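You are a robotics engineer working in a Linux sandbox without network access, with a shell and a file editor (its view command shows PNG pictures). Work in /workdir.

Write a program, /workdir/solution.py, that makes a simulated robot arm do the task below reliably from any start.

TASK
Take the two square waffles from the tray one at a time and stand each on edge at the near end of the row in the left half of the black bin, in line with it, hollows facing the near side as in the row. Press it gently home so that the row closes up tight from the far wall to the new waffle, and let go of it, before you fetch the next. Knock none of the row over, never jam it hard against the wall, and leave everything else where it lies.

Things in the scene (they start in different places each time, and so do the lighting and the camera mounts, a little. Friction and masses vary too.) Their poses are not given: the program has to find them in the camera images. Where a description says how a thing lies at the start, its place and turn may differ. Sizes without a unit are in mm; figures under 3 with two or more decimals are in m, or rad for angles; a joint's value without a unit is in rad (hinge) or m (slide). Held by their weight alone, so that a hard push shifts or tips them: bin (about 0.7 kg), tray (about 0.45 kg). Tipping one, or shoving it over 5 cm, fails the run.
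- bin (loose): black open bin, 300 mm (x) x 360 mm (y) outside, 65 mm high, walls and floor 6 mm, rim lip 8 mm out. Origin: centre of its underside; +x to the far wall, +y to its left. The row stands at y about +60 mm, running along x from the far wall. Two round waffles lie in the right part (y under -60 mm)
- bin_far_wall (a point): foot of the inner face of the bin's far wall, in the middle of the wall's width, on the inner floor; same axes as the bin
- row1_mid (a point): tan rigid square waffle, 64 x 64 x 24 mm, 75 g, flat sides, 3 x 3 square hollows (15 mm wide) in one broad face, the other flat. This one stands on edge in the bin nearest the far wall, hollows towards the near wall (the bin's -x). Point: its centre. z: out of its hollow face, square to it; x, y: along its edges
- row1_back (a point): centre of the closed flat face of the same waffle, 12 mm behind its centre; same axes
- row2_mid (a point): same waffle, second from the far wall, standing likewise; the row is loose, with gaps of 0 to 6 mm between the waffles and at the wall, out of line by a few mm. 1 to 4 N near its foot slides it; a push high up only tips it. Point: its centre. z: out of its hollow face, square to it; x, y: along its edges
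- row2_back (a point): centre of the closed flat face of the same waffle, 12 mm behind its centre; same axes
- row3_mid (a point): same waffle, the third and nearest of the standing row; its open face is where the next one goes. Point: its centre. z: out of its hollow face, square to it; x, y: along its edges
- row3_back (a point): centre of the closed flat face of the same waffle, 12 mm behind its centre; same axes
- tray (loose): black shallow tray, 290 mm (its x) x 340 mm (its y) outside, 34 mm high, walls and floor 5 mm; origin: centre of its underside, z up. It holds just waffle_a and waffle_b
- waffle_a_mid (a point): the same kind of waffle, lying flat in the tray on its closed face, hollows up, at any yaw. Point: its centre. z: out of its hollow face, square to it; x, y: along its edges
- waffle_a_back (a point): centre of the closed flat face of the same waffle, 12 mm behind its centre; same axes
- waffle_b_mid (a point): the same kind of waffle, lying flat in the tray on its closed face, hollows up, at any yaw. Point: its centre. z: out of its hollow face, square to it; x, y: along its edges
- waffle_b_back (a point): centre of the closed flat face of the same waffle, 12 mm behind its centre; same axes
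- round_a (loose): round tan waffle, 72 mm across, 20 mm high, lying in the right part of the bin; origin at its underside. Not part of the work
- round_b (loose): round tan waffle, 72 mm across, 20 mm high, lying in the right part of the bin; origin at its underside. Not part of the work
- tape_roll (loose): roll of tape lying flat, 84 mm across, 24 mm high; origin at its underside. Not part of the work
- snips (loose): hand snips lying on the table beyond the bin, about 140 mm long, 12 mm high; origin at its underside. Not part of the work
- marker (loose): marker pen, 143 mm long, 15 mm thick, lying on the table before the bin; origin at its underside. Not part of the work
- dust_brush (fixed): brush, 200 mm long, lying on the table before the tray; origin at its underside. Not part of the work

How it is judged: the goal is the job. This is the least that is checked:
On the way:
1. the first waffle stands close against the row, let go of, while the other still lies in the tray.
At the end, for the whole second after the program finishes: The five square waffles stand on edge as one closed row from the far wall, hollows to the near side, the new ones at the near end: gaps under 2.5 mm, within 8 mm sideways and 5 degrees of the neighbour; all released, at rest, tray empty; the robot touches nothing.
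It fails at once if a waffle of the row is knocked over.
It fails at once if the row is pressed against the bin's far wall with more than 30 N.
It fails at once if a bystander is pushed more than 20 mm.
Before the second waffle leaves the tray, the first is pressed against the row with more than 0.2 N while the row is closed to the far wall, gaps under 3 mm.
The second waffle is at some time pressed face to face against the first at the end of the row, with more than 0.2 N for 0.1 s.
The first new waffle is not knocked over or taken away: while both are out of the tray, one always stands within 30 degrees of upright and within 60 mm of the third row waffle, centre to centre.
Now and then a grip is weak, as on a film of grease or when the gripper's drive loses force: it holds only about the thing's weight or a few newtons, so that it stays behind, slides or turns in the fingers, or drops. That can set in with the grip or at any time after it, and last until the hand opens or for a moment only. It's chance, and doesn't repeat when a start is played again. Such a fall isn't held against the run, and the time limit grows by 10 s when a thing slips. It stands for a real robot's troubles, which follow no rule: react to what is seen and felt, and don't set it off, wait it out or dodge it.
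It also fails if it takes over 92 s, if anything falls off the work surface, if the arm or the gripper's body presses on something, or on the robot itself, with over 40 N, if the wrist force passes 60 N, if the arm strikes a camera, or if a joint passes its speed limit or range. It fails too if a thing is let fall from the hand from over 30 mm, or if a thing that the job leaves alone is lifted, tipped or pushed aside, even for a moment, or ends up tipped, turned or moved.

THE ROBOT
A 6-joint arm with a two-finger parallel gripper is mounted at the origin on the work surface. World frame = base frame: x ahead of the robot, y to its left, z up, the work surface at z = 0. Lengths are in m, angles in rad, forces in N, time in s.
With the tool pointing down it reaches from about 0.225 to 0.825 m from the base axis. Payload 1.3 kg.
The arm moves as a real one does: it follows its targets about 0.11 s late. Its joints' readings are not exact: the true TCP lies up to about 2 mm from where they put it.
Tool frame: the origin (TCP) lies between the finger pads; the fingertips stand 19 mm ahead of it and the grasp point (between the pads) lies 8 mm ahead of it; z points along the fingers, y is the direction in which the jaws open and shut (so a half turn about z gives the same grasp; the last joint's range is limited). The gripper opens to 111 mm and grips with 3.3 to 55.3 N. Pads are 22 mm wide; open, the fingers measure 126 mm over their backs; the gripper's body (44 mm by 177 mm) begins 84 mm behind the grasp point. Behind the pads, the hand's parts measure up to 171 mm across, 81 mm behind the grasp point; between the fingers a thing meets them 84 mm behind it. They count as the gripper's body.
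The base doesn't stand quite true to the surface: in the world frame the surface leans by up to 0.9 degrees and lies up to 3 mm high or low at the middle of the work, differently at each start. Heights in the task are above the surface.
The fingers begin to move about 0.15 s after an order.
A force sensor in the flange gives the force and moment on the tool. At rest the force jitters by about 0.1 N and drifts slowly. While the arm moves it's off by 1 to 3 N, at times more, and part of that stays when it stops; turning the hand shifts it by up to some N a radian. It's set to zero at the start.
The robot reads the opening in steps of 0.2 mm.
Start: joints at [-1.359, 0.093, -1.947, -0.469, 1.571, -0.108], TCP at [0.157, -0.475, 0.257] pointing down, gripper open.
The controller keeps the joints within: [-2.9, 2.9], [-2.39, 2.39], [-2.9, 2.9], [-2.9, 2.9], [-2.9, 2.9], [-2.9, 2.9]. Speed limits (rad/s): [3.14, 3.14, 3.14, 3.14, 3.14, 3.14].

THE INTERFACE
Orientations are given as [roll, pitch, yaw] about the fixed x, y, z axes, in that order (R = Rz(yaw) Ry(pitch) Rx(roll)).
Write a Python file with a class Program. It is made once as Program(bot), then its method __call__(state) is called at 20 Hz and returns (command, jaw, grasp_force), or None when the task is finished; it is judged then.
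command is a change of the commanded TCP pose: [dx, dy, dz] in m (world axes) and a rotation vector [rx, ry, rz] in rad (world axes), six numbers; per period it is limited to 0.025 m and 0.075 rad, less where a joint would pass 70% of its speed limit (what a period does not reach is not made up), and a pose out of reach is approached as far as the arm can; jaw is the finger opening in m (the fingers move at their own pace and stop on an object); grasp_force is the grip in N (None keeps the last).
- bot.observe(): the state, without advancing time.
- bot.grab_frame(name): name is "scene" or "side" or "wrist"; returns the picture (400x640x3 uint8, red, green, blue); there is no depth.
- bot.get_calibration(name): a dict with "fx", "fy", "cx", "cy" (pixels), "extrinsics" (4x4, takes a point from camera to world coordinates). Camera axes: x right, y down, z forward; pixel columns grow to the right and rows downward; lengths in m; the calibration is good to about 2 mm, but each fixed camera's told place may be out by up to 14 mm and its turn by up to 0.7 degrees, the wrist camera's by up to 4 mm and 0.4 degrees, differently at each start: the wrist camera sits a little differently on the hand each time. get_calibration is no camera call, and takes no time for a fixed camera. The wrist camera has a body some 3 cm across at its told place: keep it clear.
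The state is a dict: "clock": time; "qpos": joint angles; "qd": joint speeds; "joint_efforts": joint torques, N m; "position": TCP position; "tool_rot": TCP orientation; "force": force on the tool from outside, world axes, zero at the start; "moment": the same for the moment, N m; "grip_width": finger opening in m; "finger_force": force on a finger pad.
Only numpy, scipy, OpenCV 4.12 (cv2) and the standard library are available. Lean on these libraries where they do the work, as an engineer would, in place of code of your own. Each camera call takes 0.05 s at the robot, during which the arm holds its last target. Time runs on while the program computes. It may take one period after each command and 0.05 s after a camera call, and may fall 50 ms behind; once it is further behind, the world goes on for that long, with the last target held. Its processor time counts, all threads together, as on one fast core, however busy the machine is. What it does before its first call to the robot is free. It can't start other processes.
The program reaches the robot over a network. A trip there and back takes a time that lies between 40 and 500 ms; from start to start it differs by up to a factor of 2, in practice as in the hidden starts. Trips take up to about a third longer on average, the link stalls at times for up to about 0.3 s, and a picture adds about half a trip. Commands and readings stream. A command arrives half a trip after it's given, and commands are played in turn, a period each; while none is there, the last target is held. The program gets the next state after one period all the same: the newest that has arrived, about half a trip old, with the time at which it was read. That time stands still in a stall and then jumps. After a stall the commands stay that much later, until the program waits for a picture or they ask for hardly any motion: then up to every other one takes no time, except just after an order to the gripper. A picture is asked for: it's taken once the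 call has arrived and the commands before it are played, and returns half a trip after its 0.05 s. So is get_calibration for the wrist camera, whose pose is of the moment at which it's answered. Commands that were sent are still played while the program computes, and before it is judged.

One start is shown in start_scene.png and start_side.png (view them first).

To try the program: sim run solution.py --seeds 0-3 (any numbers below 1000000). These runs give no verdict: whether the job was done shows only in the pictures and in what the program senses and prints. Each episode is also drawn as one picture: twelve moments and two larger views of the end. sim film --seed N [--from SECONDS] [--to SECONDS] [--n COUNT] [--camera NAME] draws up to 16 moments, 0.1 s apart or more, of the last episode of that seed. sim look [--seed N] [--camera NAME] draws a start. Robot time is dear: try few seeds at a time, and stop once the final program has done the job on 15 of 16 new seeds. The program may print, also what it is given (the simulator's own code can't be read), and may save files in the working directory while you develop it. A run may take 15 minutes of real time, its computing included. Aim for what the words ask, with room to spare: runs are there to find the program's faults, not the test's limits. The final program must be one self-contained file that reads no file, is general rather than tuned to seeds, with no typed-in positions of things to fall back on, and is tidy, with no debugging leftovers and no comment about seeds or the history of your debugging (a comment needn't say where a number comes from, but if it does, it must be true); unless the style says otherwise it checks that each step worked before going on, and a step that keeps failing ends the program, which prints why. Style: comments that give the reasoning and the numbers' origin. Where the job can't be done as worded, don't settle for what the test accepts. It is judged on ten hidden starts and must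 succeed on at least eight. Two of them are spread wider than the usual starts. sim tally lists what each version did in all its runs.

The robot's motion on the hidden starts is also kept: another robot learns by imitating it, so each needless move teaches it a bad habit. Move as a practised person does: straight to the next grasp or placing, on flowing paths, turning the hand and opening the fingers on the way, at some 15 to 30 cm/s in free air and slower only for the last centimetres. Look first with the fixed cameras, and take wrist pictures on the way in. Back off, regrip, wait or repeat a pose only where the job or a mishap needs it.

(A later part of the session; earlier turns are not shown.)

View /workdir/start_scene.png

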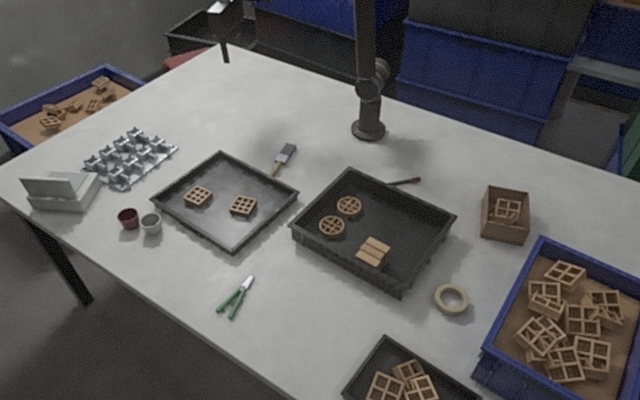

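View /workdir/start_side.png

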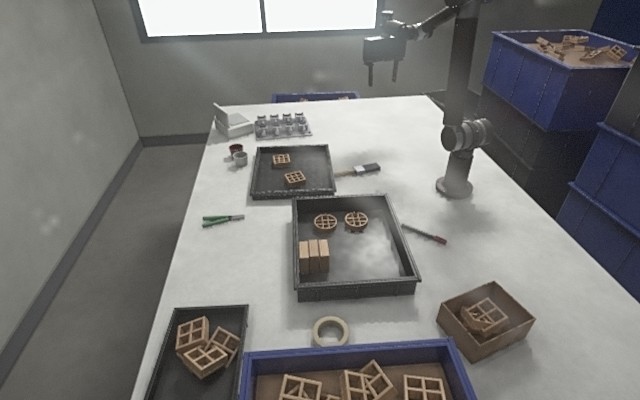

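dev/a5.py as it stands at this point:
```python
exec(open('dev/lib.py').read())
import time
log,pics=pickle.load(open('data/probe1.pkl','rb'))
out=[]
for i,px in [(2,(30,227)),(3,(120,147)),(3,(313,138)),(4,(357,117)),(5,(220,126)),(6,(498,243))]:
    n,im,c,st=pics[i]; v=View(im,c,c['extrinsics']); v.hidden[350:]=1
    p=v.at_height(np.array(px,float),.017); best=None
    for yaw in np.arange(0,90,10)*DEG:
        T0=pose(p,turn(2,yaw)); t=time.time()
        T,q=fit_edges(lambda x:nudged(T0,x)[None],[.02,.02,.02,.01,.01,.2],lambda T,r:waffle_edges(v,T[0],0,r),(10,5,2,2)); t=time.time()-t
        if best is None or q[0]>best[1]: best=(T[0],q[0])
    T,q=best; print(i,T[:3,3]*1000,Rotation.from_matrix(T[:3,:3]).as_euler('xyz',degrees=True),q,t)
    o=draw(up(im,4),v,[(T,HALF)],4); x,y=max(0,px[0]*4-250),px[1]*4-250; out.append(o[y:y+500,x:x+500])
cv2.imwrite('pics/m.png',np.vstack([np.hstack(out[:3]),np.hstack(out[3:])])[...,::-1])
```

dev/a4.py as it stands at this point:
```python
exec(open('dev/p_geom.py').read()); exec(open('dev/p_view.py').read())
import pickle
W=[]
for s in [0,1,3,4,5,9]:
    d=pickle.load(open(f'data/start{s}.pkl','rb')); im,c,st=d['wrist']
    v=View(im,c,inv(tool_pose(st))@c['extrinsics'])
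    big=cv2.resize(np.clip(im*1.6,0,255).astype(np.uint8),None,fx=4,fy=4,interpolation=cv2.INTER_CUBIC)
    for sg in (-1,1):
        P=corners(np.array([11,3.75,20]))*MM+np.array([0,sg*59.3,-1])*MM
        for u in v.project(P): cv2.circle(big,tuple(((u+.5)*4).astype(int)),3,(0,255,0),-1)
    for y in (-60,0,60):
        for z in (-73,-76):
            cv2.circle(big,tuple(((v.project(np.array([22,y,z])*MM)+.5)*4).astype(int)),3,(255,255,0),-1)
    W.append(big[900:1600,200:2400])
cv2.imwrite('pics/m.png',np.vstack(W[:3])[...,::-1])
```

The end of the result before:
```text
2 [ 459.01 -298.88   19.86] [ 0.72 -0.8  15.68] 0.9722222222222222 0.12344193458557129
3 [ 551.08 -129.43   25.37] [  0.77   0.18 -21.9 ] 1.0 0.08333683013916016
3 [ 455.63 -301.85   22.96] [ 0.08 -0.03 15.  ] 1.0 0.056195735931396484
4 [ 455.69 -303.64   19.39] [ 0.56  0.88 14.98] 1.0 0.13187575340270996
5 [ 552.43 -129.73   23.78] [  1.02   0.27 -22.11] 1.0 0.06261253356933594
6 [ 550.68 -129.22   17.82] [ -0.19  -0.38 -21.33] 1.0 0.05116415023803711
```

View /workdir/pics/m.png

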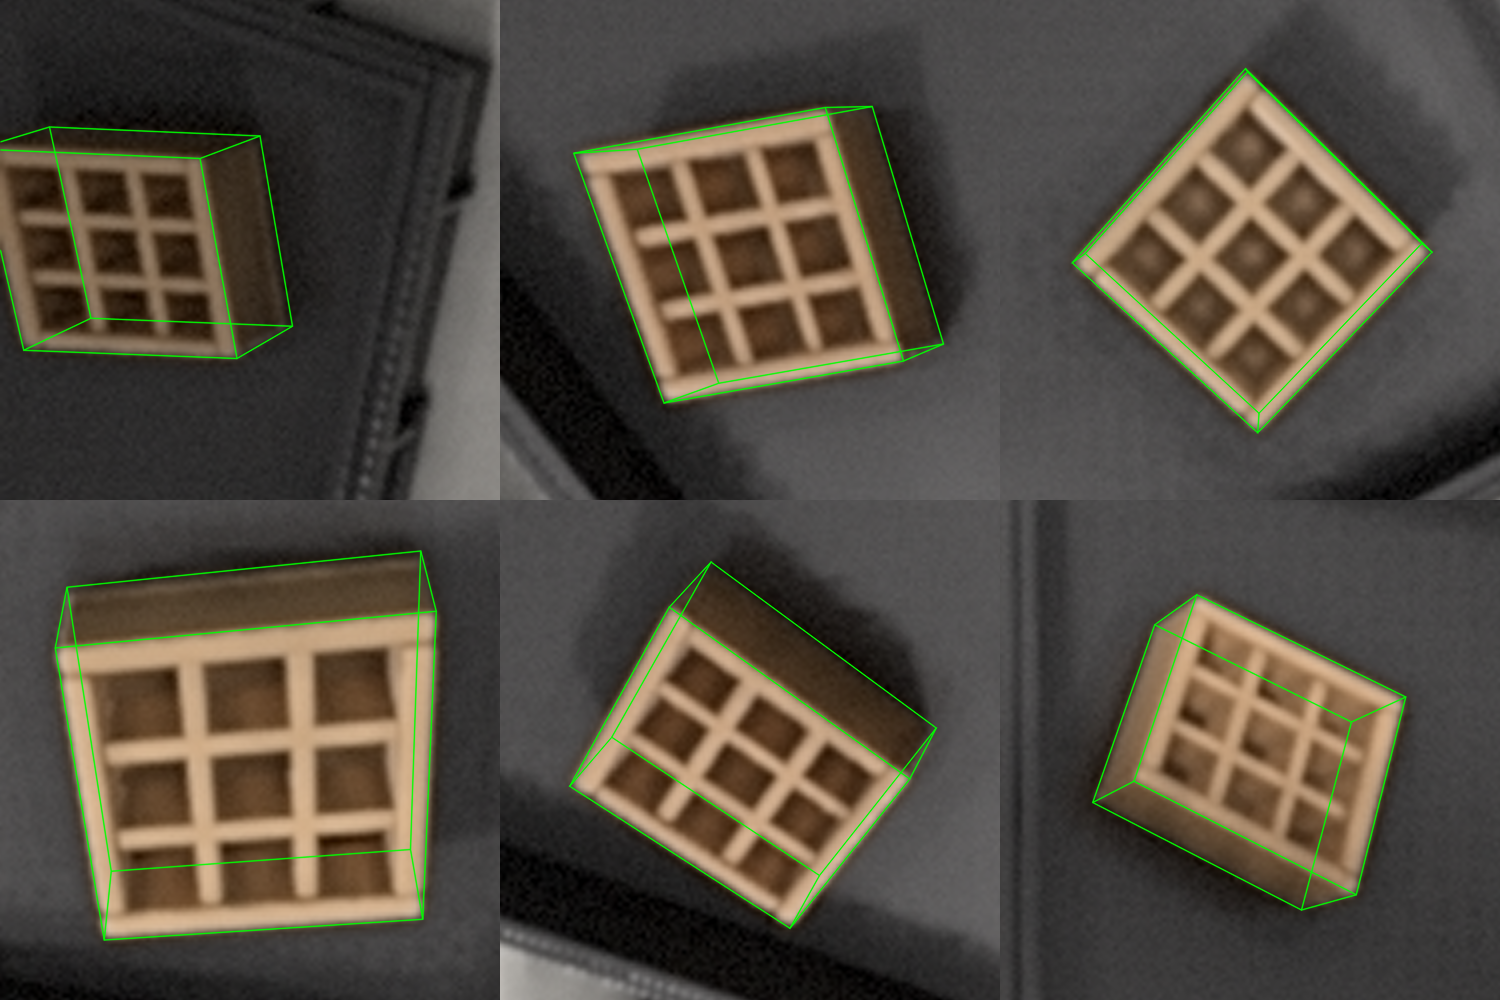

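```bash
cd /workdir; cat dev/p_geom.py > dev/probe3.py; cat >> dev/probe3.py <<'E'
import pickle
class Program:
    def __init__(s,bot):
        s.bot=bot; s.log=[]; s.pics=[]; s.g=s.run()
    def pic(s,n):
        im=s.bot.grab_frame(n); c=s.bot.get_calibration(n); st=s.bot.observe()
        s.pics.append((n,im,c,st))
    def move(s,T,jaw=0.111):
        q0,q1=inverse(s.T),inverse(T); n=int(max(np.abs(q1-q0).max()/0.7,np.linalg.norm(T[:3,3]-s.T[:3,3])/.2,0.8)*20)
        p0=s.T[:3,3].copy()
        for i in range(1,n+1):
            u=i/n;u=u*u*(3-2*u); N=pose(p0+u*(T[:3,3]-p0),forward(q0+u*(q1-q0))[:3,:3])
            yield (np.r_[N[:3,3]-s.T[:3,3],Rotation.from_matrix(N[:3,:3]@s.T[:3,:3].T).as_rotvec()],jaw,20); s.T=N
        for i in range(8): yield (np.zeros(6),jaw,20)
    def run(s):
        s.T=forward(Q_START); s.pic('wrist')
        down=np.diag([1.,-1,-1])
        for p,yaw,tilt,jaw in [((.44,-.30,.15),-80,0,.111),((.45,-.30,.07),-80,0,.111),((.43,-.22,.08),-80,0,.09),((.47,-.30,.12),-80,45,.09),((.47,-.27,.12),-20,45,.09),((.55,-.13,.12),-20,45,.09),
            ((.46,-.2,.12),0,0,.064),((.5,-.2,.13),90,0,.064),((.5,-.25,.13),70,30,.064),((.5,-.2,.13),-150,0,.064),((.48,-.3,.13),-150,35,.064),((.42,-.2,.12),0,-30,.064),((.5,-.05,.14),0,-30,.111),((.52,.17,.13),0,-42,.111)]:
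            T=pose(p,turn(2,yaw*DEG)@turn(1,tilt*DEG)@down); print(inverse(T))
            yield from s.move(T,jaw); s.pic('wrist')
        s.pic('side');s.pic('scene')
        pickle.dump((s.log,s.pics),open('/workdir/data/probe3.pkl','wb'))
    def __call__(s,st):
        s.st=st; c=next(s.g,None); s.log.append((st,c)); return c
E
sim run dev/probe3.py --seeds 0; python3 - <<'E'
import pickle,cv2,numpy as np
log,pics=pickle.load(open('data/probe3.pkl','rb'))
w=[p[1] for p in pics[1:16]]
cv2.imwrite('pics/m.png',np.vstack([np.hstack(w[i:i+3]) for i in range(0,15,3)])[...,::-1])
E
```

View /workdir/pics/m.png

```text
seed 0: ran (32.95 s, 0.16 s of it while the program computed)
  peaks (forces smoothed over 0.04 s; joint_speed as a share of its limit): {'wrist_N': 5.0, 'joint_speed': 0.37}
  printed:
    [-0.69942786  0.33226847 -2.02733383 -0.78880598  1.57079633  0.69683554]
    [-0.68745782  0.51935041 -2.07267774 -1.02123182  1.57079633  0.70880559]
    [-0.58431442  0.40950065 -2.24344046 -1.08214478  1.57079633  0.81194898]
    [-0.8104133   0.64740304 -1.44283167  0.1752462   1.97247608  0.43871294]
    [-0.56362052  0.70161348 -1.31107791  0.33190632  1.41966997 -0.15288236]
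    [-0.33172982  0.75984602 -1.1969764   0.39929693  1.58305445  0.01225904]
    [-0.51739087  0.33846313 -2.1529367  -0.9206035   1.57079633 -0.51739087]
    [-0.48039078  0.38302915 -2.03156972 -0.84380254  1.57079633 -2.05118711]
    [-0.37644386  0.47675596 -2.00227226 -0.92403531  1.0474139  -1.6024071 ]
    [-0.48039078  0.38302915 -2.03156972 -0.84380254  1.57079633  2.1376031 ]
    [-0.86214275  0.48619603 -2.1279118  -1.17144411  2.16975568  1.79546319]
    [-0.70560025  0.48523005 -2.55206313 -1.88057802  1.90101028 -0.63562997]
    [-0.25952327  0.47926971 -2.4544437  -1.87189393  1.69946094 -0.22601082]
    [ 0.28928327  0.71816611 -2.34751405 -2.20687165  1.378738    0.21767934]
seed 0 drawn, picture: /workdir/pics/film_26_0.png
1 run
```

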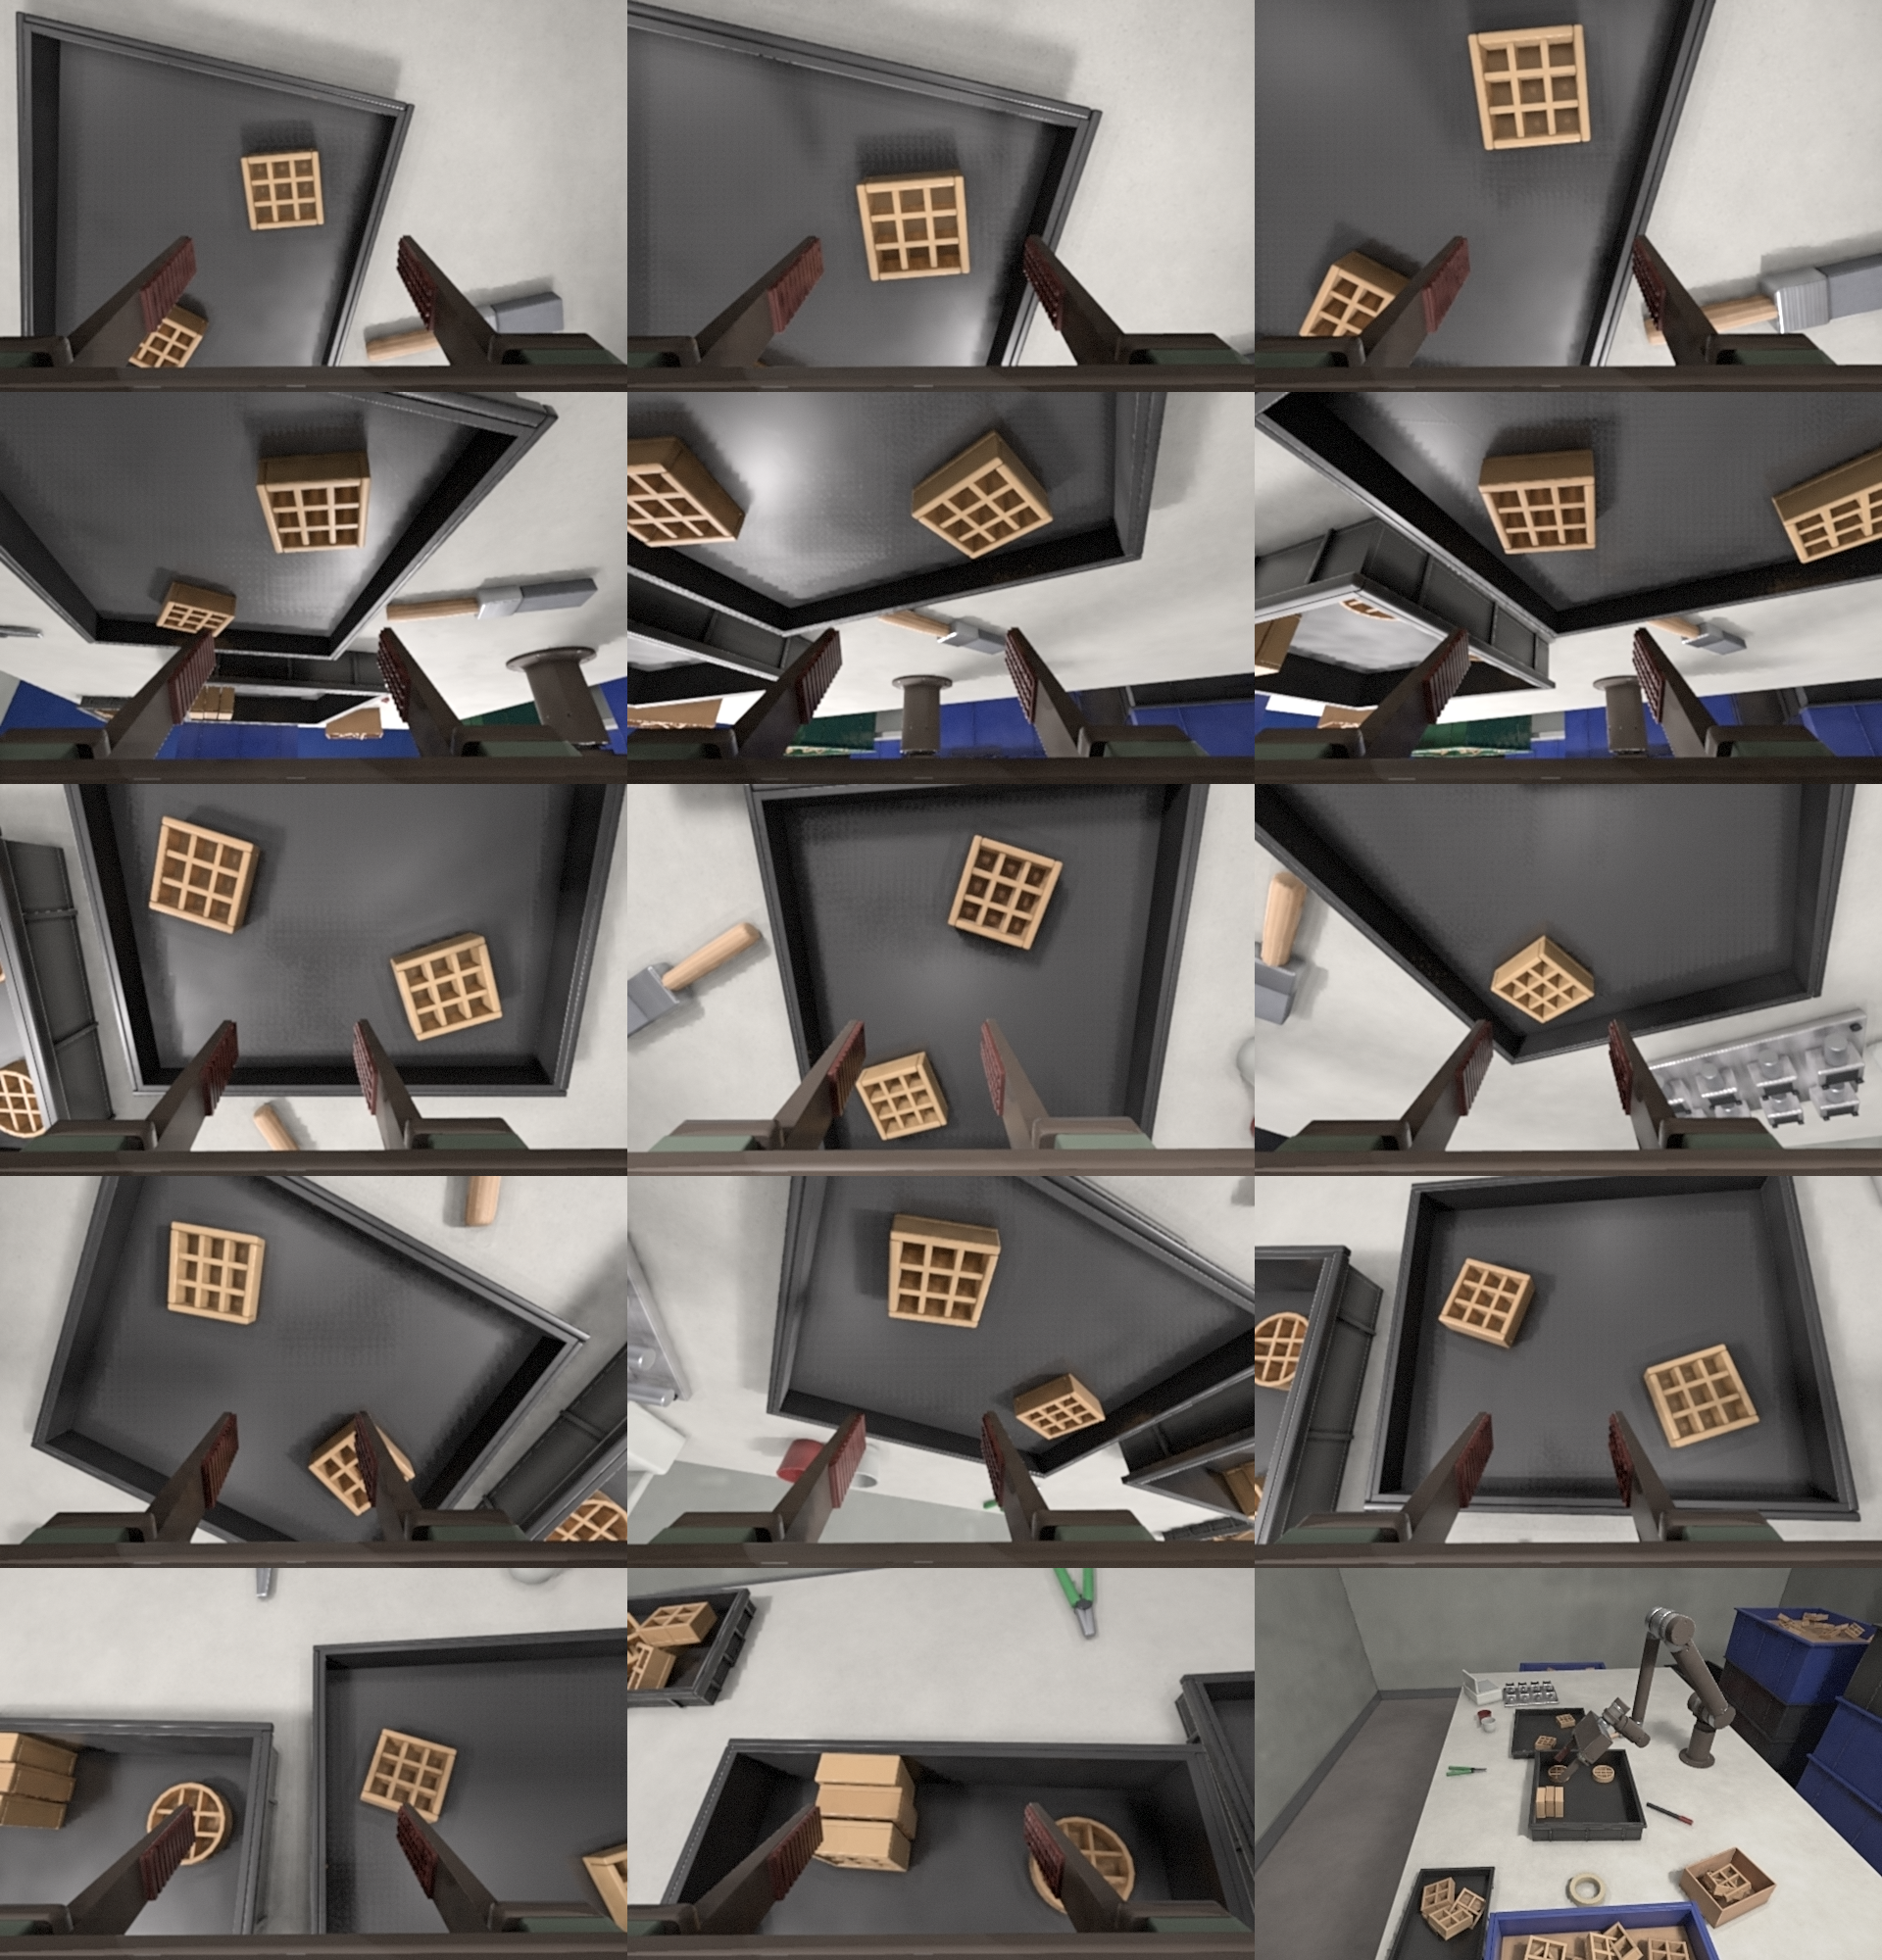

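```bash
cd /workdir; cat > dev/a6.py <<'E'
exec(open('dev/lib.py').read())
pics=[p for f in ('probe1','probe3') for p in pickle.load(open(f'data/{f}.pkl','rb'))[1] if p[0]=='wrist']
W0=[pose([.4555,-.302,.02],turn(2,15*DEG)),pose([.551,-.1295,.021],turn(2,-22*DEG))]
X0=inv(tool_pose(pics[1][3]))@pics[1][2]['extrinsics']; print(repr(X0*1000))
obs=[]
for i,(n,im,c,st) in enumerate(pics):
    v=View(im,c,c['extrinsics']); v.hidden[340:]=1
    for sg in (-1,1): v.paint(v.hidden,apply(tool_pose(st),corners(np.array([15,8,50]))*MM+np.array([0,sg*(st['grip_width']*500+4),-29])*MM))
    for b in (0,1):
        u=v.project(W0[b][:3,3])
        if not(40<u[0]<600 and 30<u[1]<300): continue
        T,q=fit_edges(lambda x:nudged(W0[b],x)[None],[.02,.02,.02,.01,.01,.2],lambda T,r:waffle_edges(v,T[0],0,r),(10,5,2,2))
        print(i,b,T[0,:3,3]*1000,q,np.linalg.norm(v.eye-T[0,:3,3]).round(3))
        if q[0]<.8: continue
        for k,(_,_,p,nn,uv,g) in enumerate(waffle_edges(v,T[0],0,2)): obs.append((i,b,k,p[g],nn[g],uv[g]))
def res(x,free):
    x=x*free
    X=nudged(X0,x[:6]); Ws=[nudged(W0[0],x[6:12]),nudged(W0[1],x[12:18])]; r=[]
    for i,b,k,p,nn,uv in obs:
        c=pics[i][2]; C=forward(pics[i][3]['qpos']+x[24:30])@X
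        P=apply(inv(C)@Ws[b],p); m=P[:,:2]/P[:,2:]; m=m*(1+x[21]*(m**2).sum(1,keepdims=True))
        u=m*c['fx']*(1+x[18])+[c['cx']+x[19],c['cy']+x[20]]
        r.append(((u-uv)*nn).sum(1)+(x[22] if k==0 else x[23]))
    return np.r_[np.concatenate(r),x[24:30]/.001]
for name,idx in [('he',[]),('bias',[22,23]),('f',[18,22,23]),('k',[18,21,22,23]),('all',[18,19,20,21,22,23]),('bias+q',[22,23,25,26,27,28]),('all+q',[18,19,20,21,22,23,25,26,27,28])]:
    free=np.zeros(30);free[:18]=1;free[idx]=1
    s=least_squares(res,np.zeros(30),args=(free,),loss='soft_l1',f_scale=.4,x_scale='jac');x=s.x*free
    print(name,'rms',s.fun.std().round(3),'he',x[:3]*1000,x[3:6]/DEG,'f%',round(x[18]*100,2),'c',x[19:21],'k',x[21].round(4),'bias',x[22:24],'q',x[24:]*1000,'\n    W',(W0[0][:3,3]+x[6:9])*1000,(W0[1][:3,3]+x[12:15])*1000,x[9:12]/DEG,x[15:18]/DEG)
E
python3 dev/a6.py
```

```text
array([[   0.58, -962.3 , -271.98,   77.74],
       [1000.  ,    0.68,   -0.27,   10.41],
       [   0.45, -271.98,  962.3 , -146.98],
       [   0.  ,    0.  ,    0.  , 1000.  ]])
1 0 [ 455.64 -301.85   23.2 ] [1.] 0.35
1 1 [ 551.06 -129.46   25.13] [1.] 0.404
2 0 [ 455.75 -303.64   19.47] [1.] 0.263
3 1 [ 552.5  -129.64   23.67] [1.] 0.356
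4 1 [ 551.29 -130.17   16.34] [0.96] 0.44
6 0 [ 456.37 -301.12   19.28] [0.76] 0.288
7 0 [ 456.12 -301.05   18.39] [1.] 0.213
8 0 [ 455.9  -301.57   19.01] [1.] 0.209
9 0 [ 457.08 -301.74   19.19] [0.99] 0.219
9 1 [ 554.82 -128.9    23.3 ] [0.74] 0.367
10 0 [ 455.58 -303.24   19.26] [1.] 0.218
10 1 [ 553.42 -126.74   20.72] [0.91] 0.274
11 0 [ 454.57 -302.23   19.22] [0.8] 0.29
11 1 [ 552.77 -128.24   21.47] [0.97] 0.216
12 0 [ 454.8  -303.14   18.48] [0.93] 0.27
12 1 [ 551.31 -129.62   21.22] [1.] 0.264
13 1 [ 553.25 -131.35   21.57] [1.] 0.255
14 0 [ 456.8  -304.01   19.98] [0.98] 0.289
15 0 [ 458.31 -301.88   19.76] [1.] 0.274
15 1 [ 559.38 -126.99   12.85] [1.] 0.31
16 0 [ 458.72 -301.1    18.32] [1.] 0.227
16 1 [ 554.95 -127.13   20.97] [0.95] 0.359
17 0 [ 454.63 -303.16   17.47] [1.] 0.279
17 1 [ 550.33 -129.42   20.19] [0.99] 0.313
18 1 [ 550.53 -129.48   18.23] [1.] 0.297
he rms 0.654 he [ 1.33 -1.9   1.53] [-0.33  0.14 -0.13] f% 0.0 c [0. 0.] k 0.0 bias [0. 0.] q [0. 0. 0. 0. 0. 0.] 
    W [ 457.03 -302.96   17.68] [ 553.14 -128.98   19.38] [0.04 0.39 0.17] [ 0.94 -0.12  0.15]
bias rms 0.598 he [ 1.53 -1.85  1.66] [-0.33  0.1  -0.12] f% 0.0 c [ 0. -0.] k -0.0 bias [-0.12  0.58] q [-0.  0.  0. -0.  0.  0.] 
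    W [ 457.05 -302.96   17.86] [ 553.19 -129.03   19.55] [0.12 0.25 0.17] [0.62 0.11 0.17]
f rms 0.594 he [ 1.78 -1.84  0.75] [-0.32  0.1  -0.12] f% 0.38 c [-0.  0.] k 0.0 bias [-0.1   0.61] q [-0.  0.  0.  0.  0.  0.] 
    W [ 457.05 -302.99   17.82] [ 553.22 -128.99   19.45] [0.17 0.23 0.17] [0.61 0.18 0.2 ]
k rms 0.593 he [ 1.79 -1.81  0.75] [-0.32  0.1  -0.12] f% 0.32 c [0. 0.] k 0.0022 bias [-0.1   0.61] q [-0.  0.  0. -0.  0.  0.] 
    W [ 457.05 -302.99   17.81] [ 553.21 -128.98   19.45] [0.17 0.24 0.16] [0.58 0.2  0.19]
all rms 0.56 he [ 1.67 -1.23  0.67] [-0.59  0.13 -0.18] f% 0.44 c [2.56 0.01] k -0.0013 bias [-0.09  0.65] q [-0. -0. -0. -0. -0. -0.] 
    W [ 457.03 -302.99   17.85] [ 553.19 -128.97   19.48] [0.18 0.21 0.14] [0.52 0.14 0.16]
bias+q rms 0.591 he [ 1.92 -1.68  1.65] [-0.3   0.03 -0.07] f% -0.0 c [-0.  0.] k 0.0 bias [-0.05  0.65] q [ 0.    0.01  1.75 -0.42 -0.6   0.  ] 
    W [ 457.77 -303.82   18.22] [ 554.18 -129.64   19.84] [0.01 0.14 0.15] [ 0.55 -0.03  0.13]
all+q rms 0.548 he [ 1.93 -1.07  1.07] [-0.6   0.17 -0.15] f% 0.31 c [ 2.77 -0.64] k -0.0027 bias [-0.01  0.72] q [ 0.    0.13  1.83 -0.19 -0.67 -0.  ] 
    W [ 457.71 -303.84   18.2 ] [ 554.1  -129.6    19.76] [0.06 0.12 0.12] [0.47 0.   0.11]
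```

```bash
cd /workdir; sed -i 's/^        for k,(_,_,p,nn,uv,g) in enumerate(waffle_edges(v,T\[0\],0,2)): obs/        for k,(_,_,p,nn,uv,g) in enumerate(waffle_edges(v,T[0],0,4)): obs/; s/(10,5,2,2))/(10,5,4))/' dev/a6.py; sed -i 's/for name,idx in .*/for name,idx in [("he",[]),("bias",[22]),("all",[18,19,20,22]),("bias+q",[22,25,26,27,28])]:/' dev/a6.py; python3 dev/a6.py
cat > dev/a7.py <<'E'
exec(open('dev/lib.py').read())
pics=[p for f in ('probe1','probe3') for p in pickle.load(open(f'data/{f}.pkl','rb'))[1] if p[0]=='wrist']
X0=inv(tool_pose(pics[1][3]))@pics[1][2]['extrinsics']
X=nudged(X0,np.r_[np.array([1.55,-1.85,1.65])*MM,np.array([-.33,.1,-.12])*DEG])
W=[]
for i in (0,4):
    n,im,c,st=pics[i]; v=View(im,c,X); w=st['grip_width']*500
    big=up(np.clip(im*(1.6 if i==0 else 1.1),0,255).astype(np.uint8),4)
    for sg in (-1,1):
        draw(big,v,[(pose(np.array([0,sg*(w+3.75),-7])*MM),np.array([11,3.75,26])*MM)],4)
    W.append(big[900:1600,300:2200])
cv2.imwrite('pics/m.png',np.vstack(W)[...,::-1])
E
python3 dev/a7.py
```

View /workdir/pics/m.png

```text
array([[   0.58, -962.3 , -271.98,   77.74],
       [1000.  ,    0.68,   -0.27,   10.41],
       [   0.45, -271.98,  962.3 , -146.98],
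       [   0.  ,    0.  ,    0.  , 1000.  ]])
1 0 [ 455.6  -301.82   22.92] [1.] 0.35
1 1 [ 551.53 -128.44   23.8 ] [1.] 0.406
2 0 [ 455.79 -303.66   19.78] [1.] 0.263
3 1 [ 552.5  -129.65   23.96] [1.] 0.356
4 1 [ 551.59 -130.49   16.18] [1.] 0.44
6 0 [ 456.3  -299.58   16.53] [0.95] 0.291
7 0 [ 456.07 -300.77   18.08] [1.] 0.214
8 0 [ 455.92 -301.56   19.  ] [1.] 0.209
9 0 [ 457.05 -301.78   19.29] [0.96] 0.219
9 1 [ 554.35 -127.32   22.56] [0.84] 0.369
10 0 [ 455.6  -303.24   19.52] [0.98] 0.218
10 1 [ 554.06 -128.38   21.9 ] [1.] 0.272
11 0 [ 454.92 -302.23   19.5 ] [1.] 0.29
11 1 [ 552.92 -128.41   21.73] [1.] 0.216
12 0 [ 454.45 -303.57   17.63] [1.] 0.271
12 1 [ 551.43 -129.44   21.13] [0.98] 0.264
13 1 [ 553.28 -131.32   21.36] [1.] 0.255
14 0 [ 456.62 -304.02   20.22] [1.] 0.289
15 0 [ 458.32 -301.9    19.87] [1.] 0.274
15 1 [ 549.09 -129.29   29.79] [0.78] 0.29
16 0 [ 458.7  -301.16   18.73] [1.] 0.227
16 1 [ 554.32 -127.7    21.91] [1.] 0.358
17 0 [ 454.61 -303.19   17.41] [1.] 0.279
17 1 [ 550.56 -129.15   20.07] [1.] 0.314
18 1 [ 550.69 -129.61   17.81] [1.] 0.297
he rms 0.646 he [ 1.2  -1.77  1.24] [-0.32  0.19 -0.12] f% 0.0 c [0. 0.] k 0.0 bias [0. 0.] q [ 0.  0.  0.  0. -0. -0.] 
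    W [ 456.99 -303.01   17.84] [ 553.37 -128.96   19.69] [ 0.11 -0.33  0.23] [ 0.15 -0.06  0.21]
bias rms 0.645 he [ 1.08 -1.87  1.44] [-0.33  0.2  -0.12] f% -0.0 c [ 0. -0.] k 0.0 bias [-0.13  0.  ] q [ 0. -0.  0. -0. -0.  0.] 
    W [ 457.   -302.94   17.91] [ 553.31 -128.99   19.73] [ 0.12 -0.27  0.22] [ 0.26 -0.05  0.21]
all rms 0.608 he [ 1.44 -1.29 -0.14] [-0.59  0.18 -0.18] f% 0.66 c [2.5  0.27] k -0.0 bias [-0.1  0. ] q [ 0. -0. -0.  0. -0. -0.] 
    W [ 457.   -302.96   17.88] [ 553.28 -128.89   19.55] [ 0.26 -0.21  0.19] [0.19 0.09 0.2 ]
bias+q rms 0.636 he [ 1.65 -1.69  1.4 ] [-0.3   0.1  -0.07] f% -0.0 c [-0.  0.] k 0.0 bias [-0.04  0.  ] q [ 0.    0.12  2.37 -0.19 -0.82  0.  ] 
    W [ 457.91 -304.01   18.41] [ 554.46 -129.74   20.06] [ 0.04 -0.27  0.17] [ 0.24 -0.05  0.16]
```

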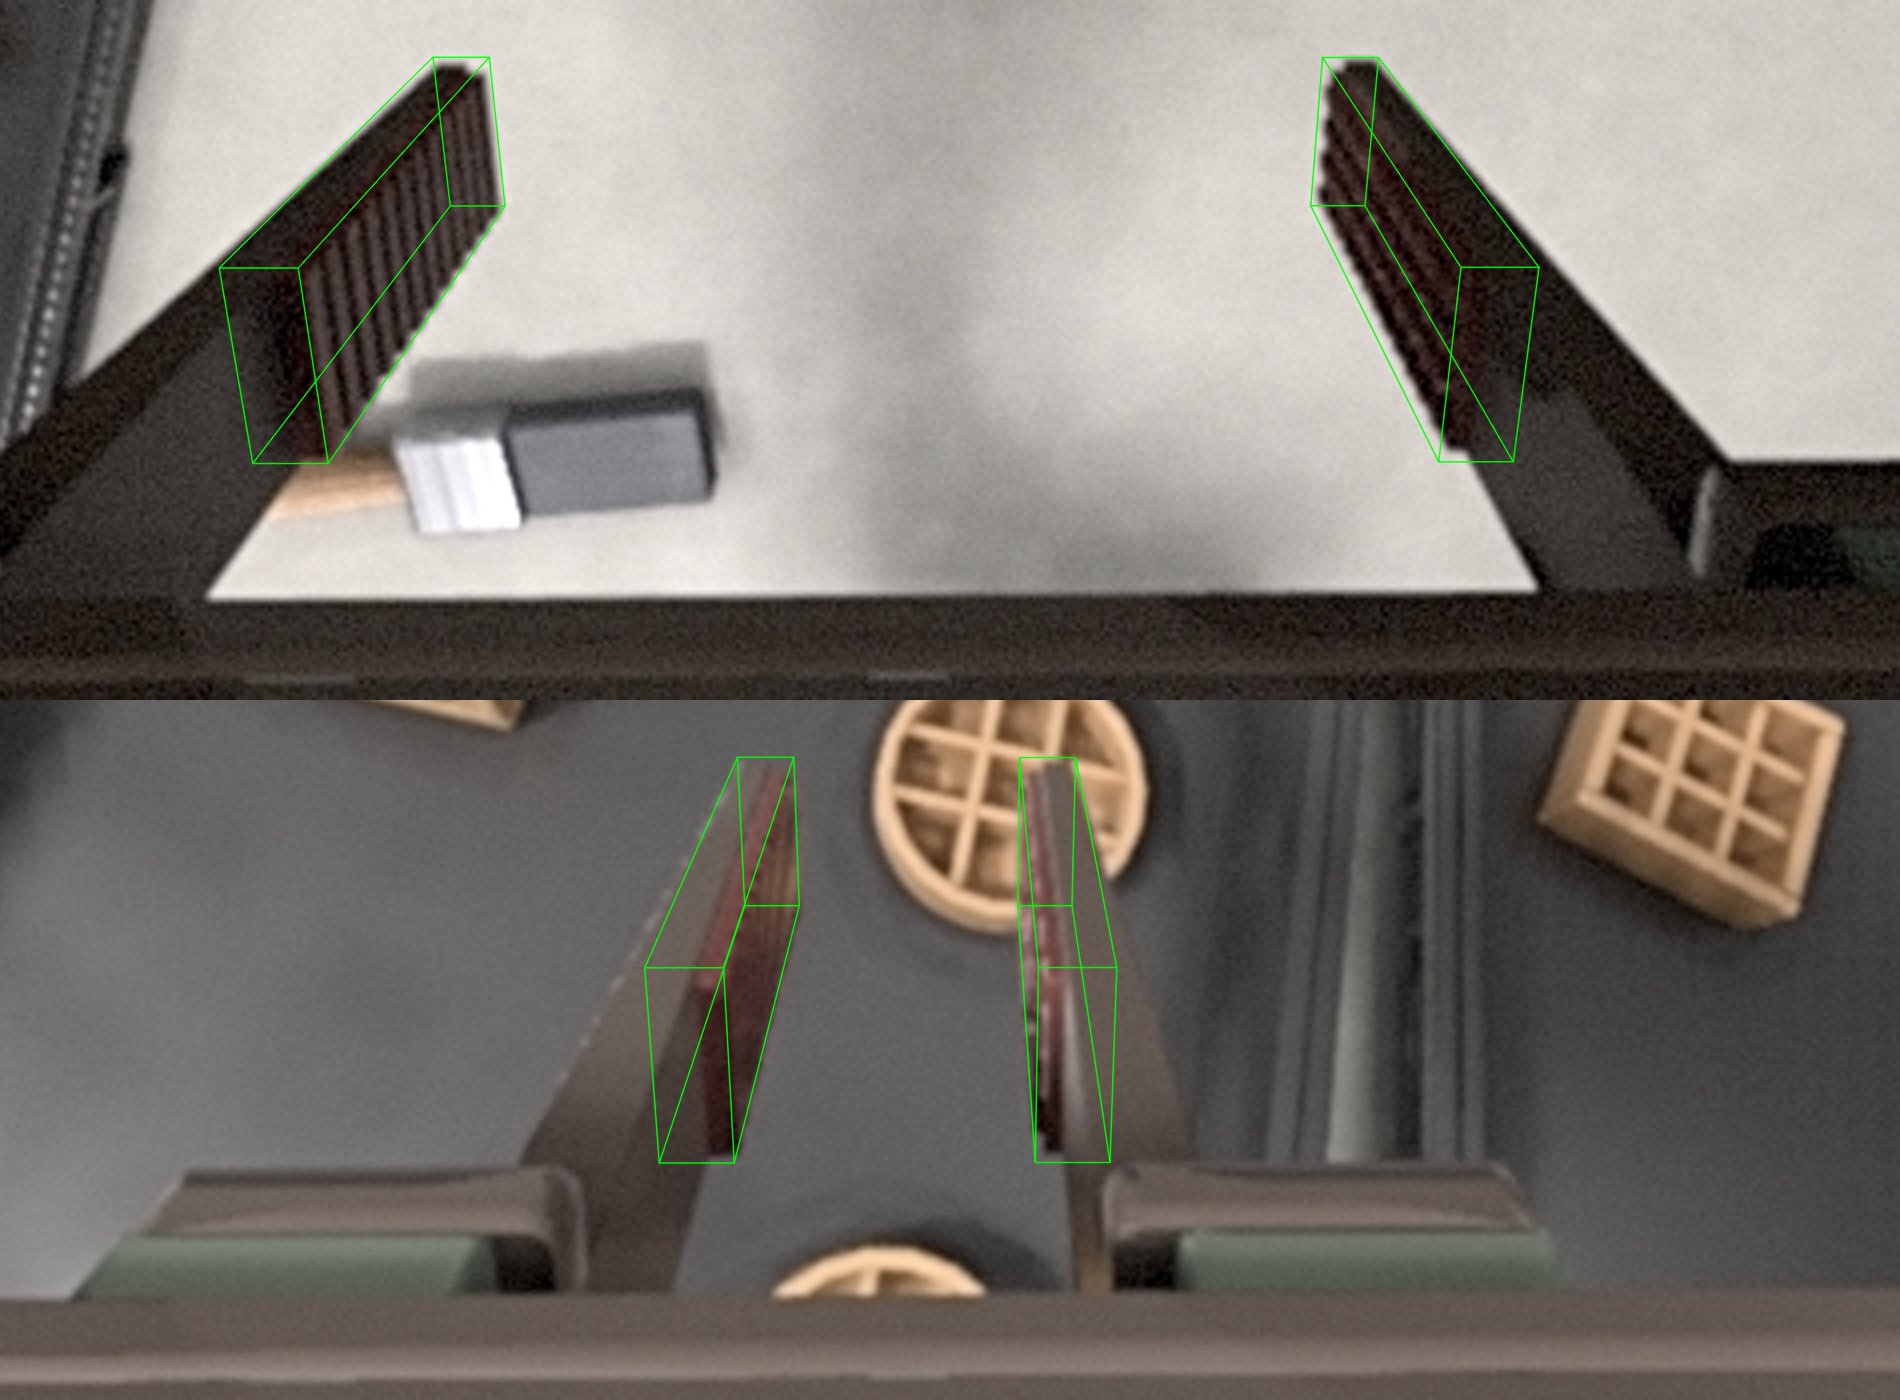

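```bash
cd /workdir; cat > dev/a8.py <<'E'
exec(open('dev/lib.py').read())
def lines(g,w):
    L=[]
    for s in (-1,1):
        L+=[((-9,s*(w+g[0]),18.5),(7,s*(w+g[0]),18.5),(0,s*(w+5),0),8),
            ((g[1],s*(w+.5),-28),(g[1],s*(w+.5),15),(0,s*(w+5),0),12),
            ((11,s*(w+g[2]),15),(11,s*(w+g[3]),-50),(0,s*(w+5),0),14),
            ((11,s*(w+3.5),g[4]),(11,s*(w+6),g[4]),(0,s*(w+5),0),3)]
    L+=[((22,-30,g[5]),(22,30,g[5]),(0,0,-100),16)]
    P,Tn,I=[],[],[]
    for a,b,i,n in L:
        p,t=along(a,b,n,0);P.append(p*MM);Tn.append(t);I.append(np.tile(i,(n,1))*MM)
    return np.concatenate(P),np.concatenate(Tn),np.concatenate(I)
D=[pickle.load(open(f'data/start{s}.pkl','rb'))['wrist'] for s in range(12)]
X0=inv(tool_pose(D[0][2]))@D[0][1]['extrinsics']
V=[View(im,c,X0) for im,c,st in D]
x0=np.r_[np.array([1.3,-1.85,1.5])*MM,np.array([-.33,.15,-.12])*DEG]
g=np.array([.5,-10.5,7,9,18.3,-86]); xs=np.tile(x0,(12,1))
for reach in (14,8,4,3):
    P,Tn,I=lines(g,55.55); obs=[]
    for v,x in zip(V,xs):
        v.place(nudged(X0,x)); uv,n=edge_normals(v,P,Tn,I); obs.append((n,*find_steps(v,v.grey,uv,n,reach,1,4)))
    def res(y):
        P,_,_=lines(y[:6],55.55); r=[]
        for k,(v,(n,uv,ok)) in enumerate(zip(V,obs)):
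            x=y[6+6*k:12+6*k]*[MM,MM,MM,DEG,DEG,DEG]; v.place(nudged(X0,x)); r.append(((v.project(P)-uv)*n).sum(1)[ok])
            r.append((x-x0)/np.array([.003]*3+[.006]*3)*(20 if k==0 else .3)*([1,.05,1,.05,1,.05] if k==0 else 1))
        return np.concatenate(r)
    s=least_squares(res,np.r_[g,(xs/[MM,MM,MM,DEG,DEG,DEG]).ravel()],loss='soft_l1',f_scale=.5); g=s.x[:6]; xs=s.x[6:].reshape(12,6)*[MM,MM,MM,DEG,DEG,DEG]
    print(g,np.median(np.abs(s.fun)))
print(xs/[MM,MM,MM,DEG,DEG,DEG], [o[2].mean().round(2) for o in obs])
E
python3 dev/a8.py
```

```text
[  0.62 -12.03   4.75   8.08  13.01 -86.77] 0.19475631189455977
[  0.64 -11.93   4.58   8.22  12.68 -86.59] 0.21285738981814856
[  0.64 -11.88   4.63   8.25  12.76 -86.56] 0.20487204646045537
[  0.65 -11.89   4.62   8.23  12.71 -86.57] 0.20848579942130452
[[-0.14 -1.99  1.61 -0.42  0.15  0.18]
 [-0.84  2.43  1.14 -0.2   0.19  0.17]
 [ 0.41 -0.47  0.16  0.07  0.24 -0.08]
 [-2.86 -0.33  2.31 -0.2   0.28  0.17]
 [-0.39  0.45  2.11 -0.21 -1.06  0.6 ]
 [-1.72 -2.61  3.52 -0.24 -1.24 -0.5 ]
 [-2.58 -1.12  3.33 -0.12  0.36  0.23]
 [-2.91  1.84  1.48  0.06  0.44  0.41]
 [-1.55  1.81  1.43  0.18  0.23 -0.05]
 [-1.83 -1.17  1.94  0.04 -0.07  0.17]
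 [-0.17  2.2  -1.21 -0.26  0.22  0.21]
 [ 0.28  0.33 -0.57  0.4   0.34  0.26]] [np.float64(1.0), np.float64(1.0), np.float64(1.0), np.float64(1.0), np.float64(0.88), np.float64(0.99), np.float64(1.0), np.float64(0.97), np.float64(1.0), np.float64(1.0), np.float64(1.0), np.float64(0.99)]
```

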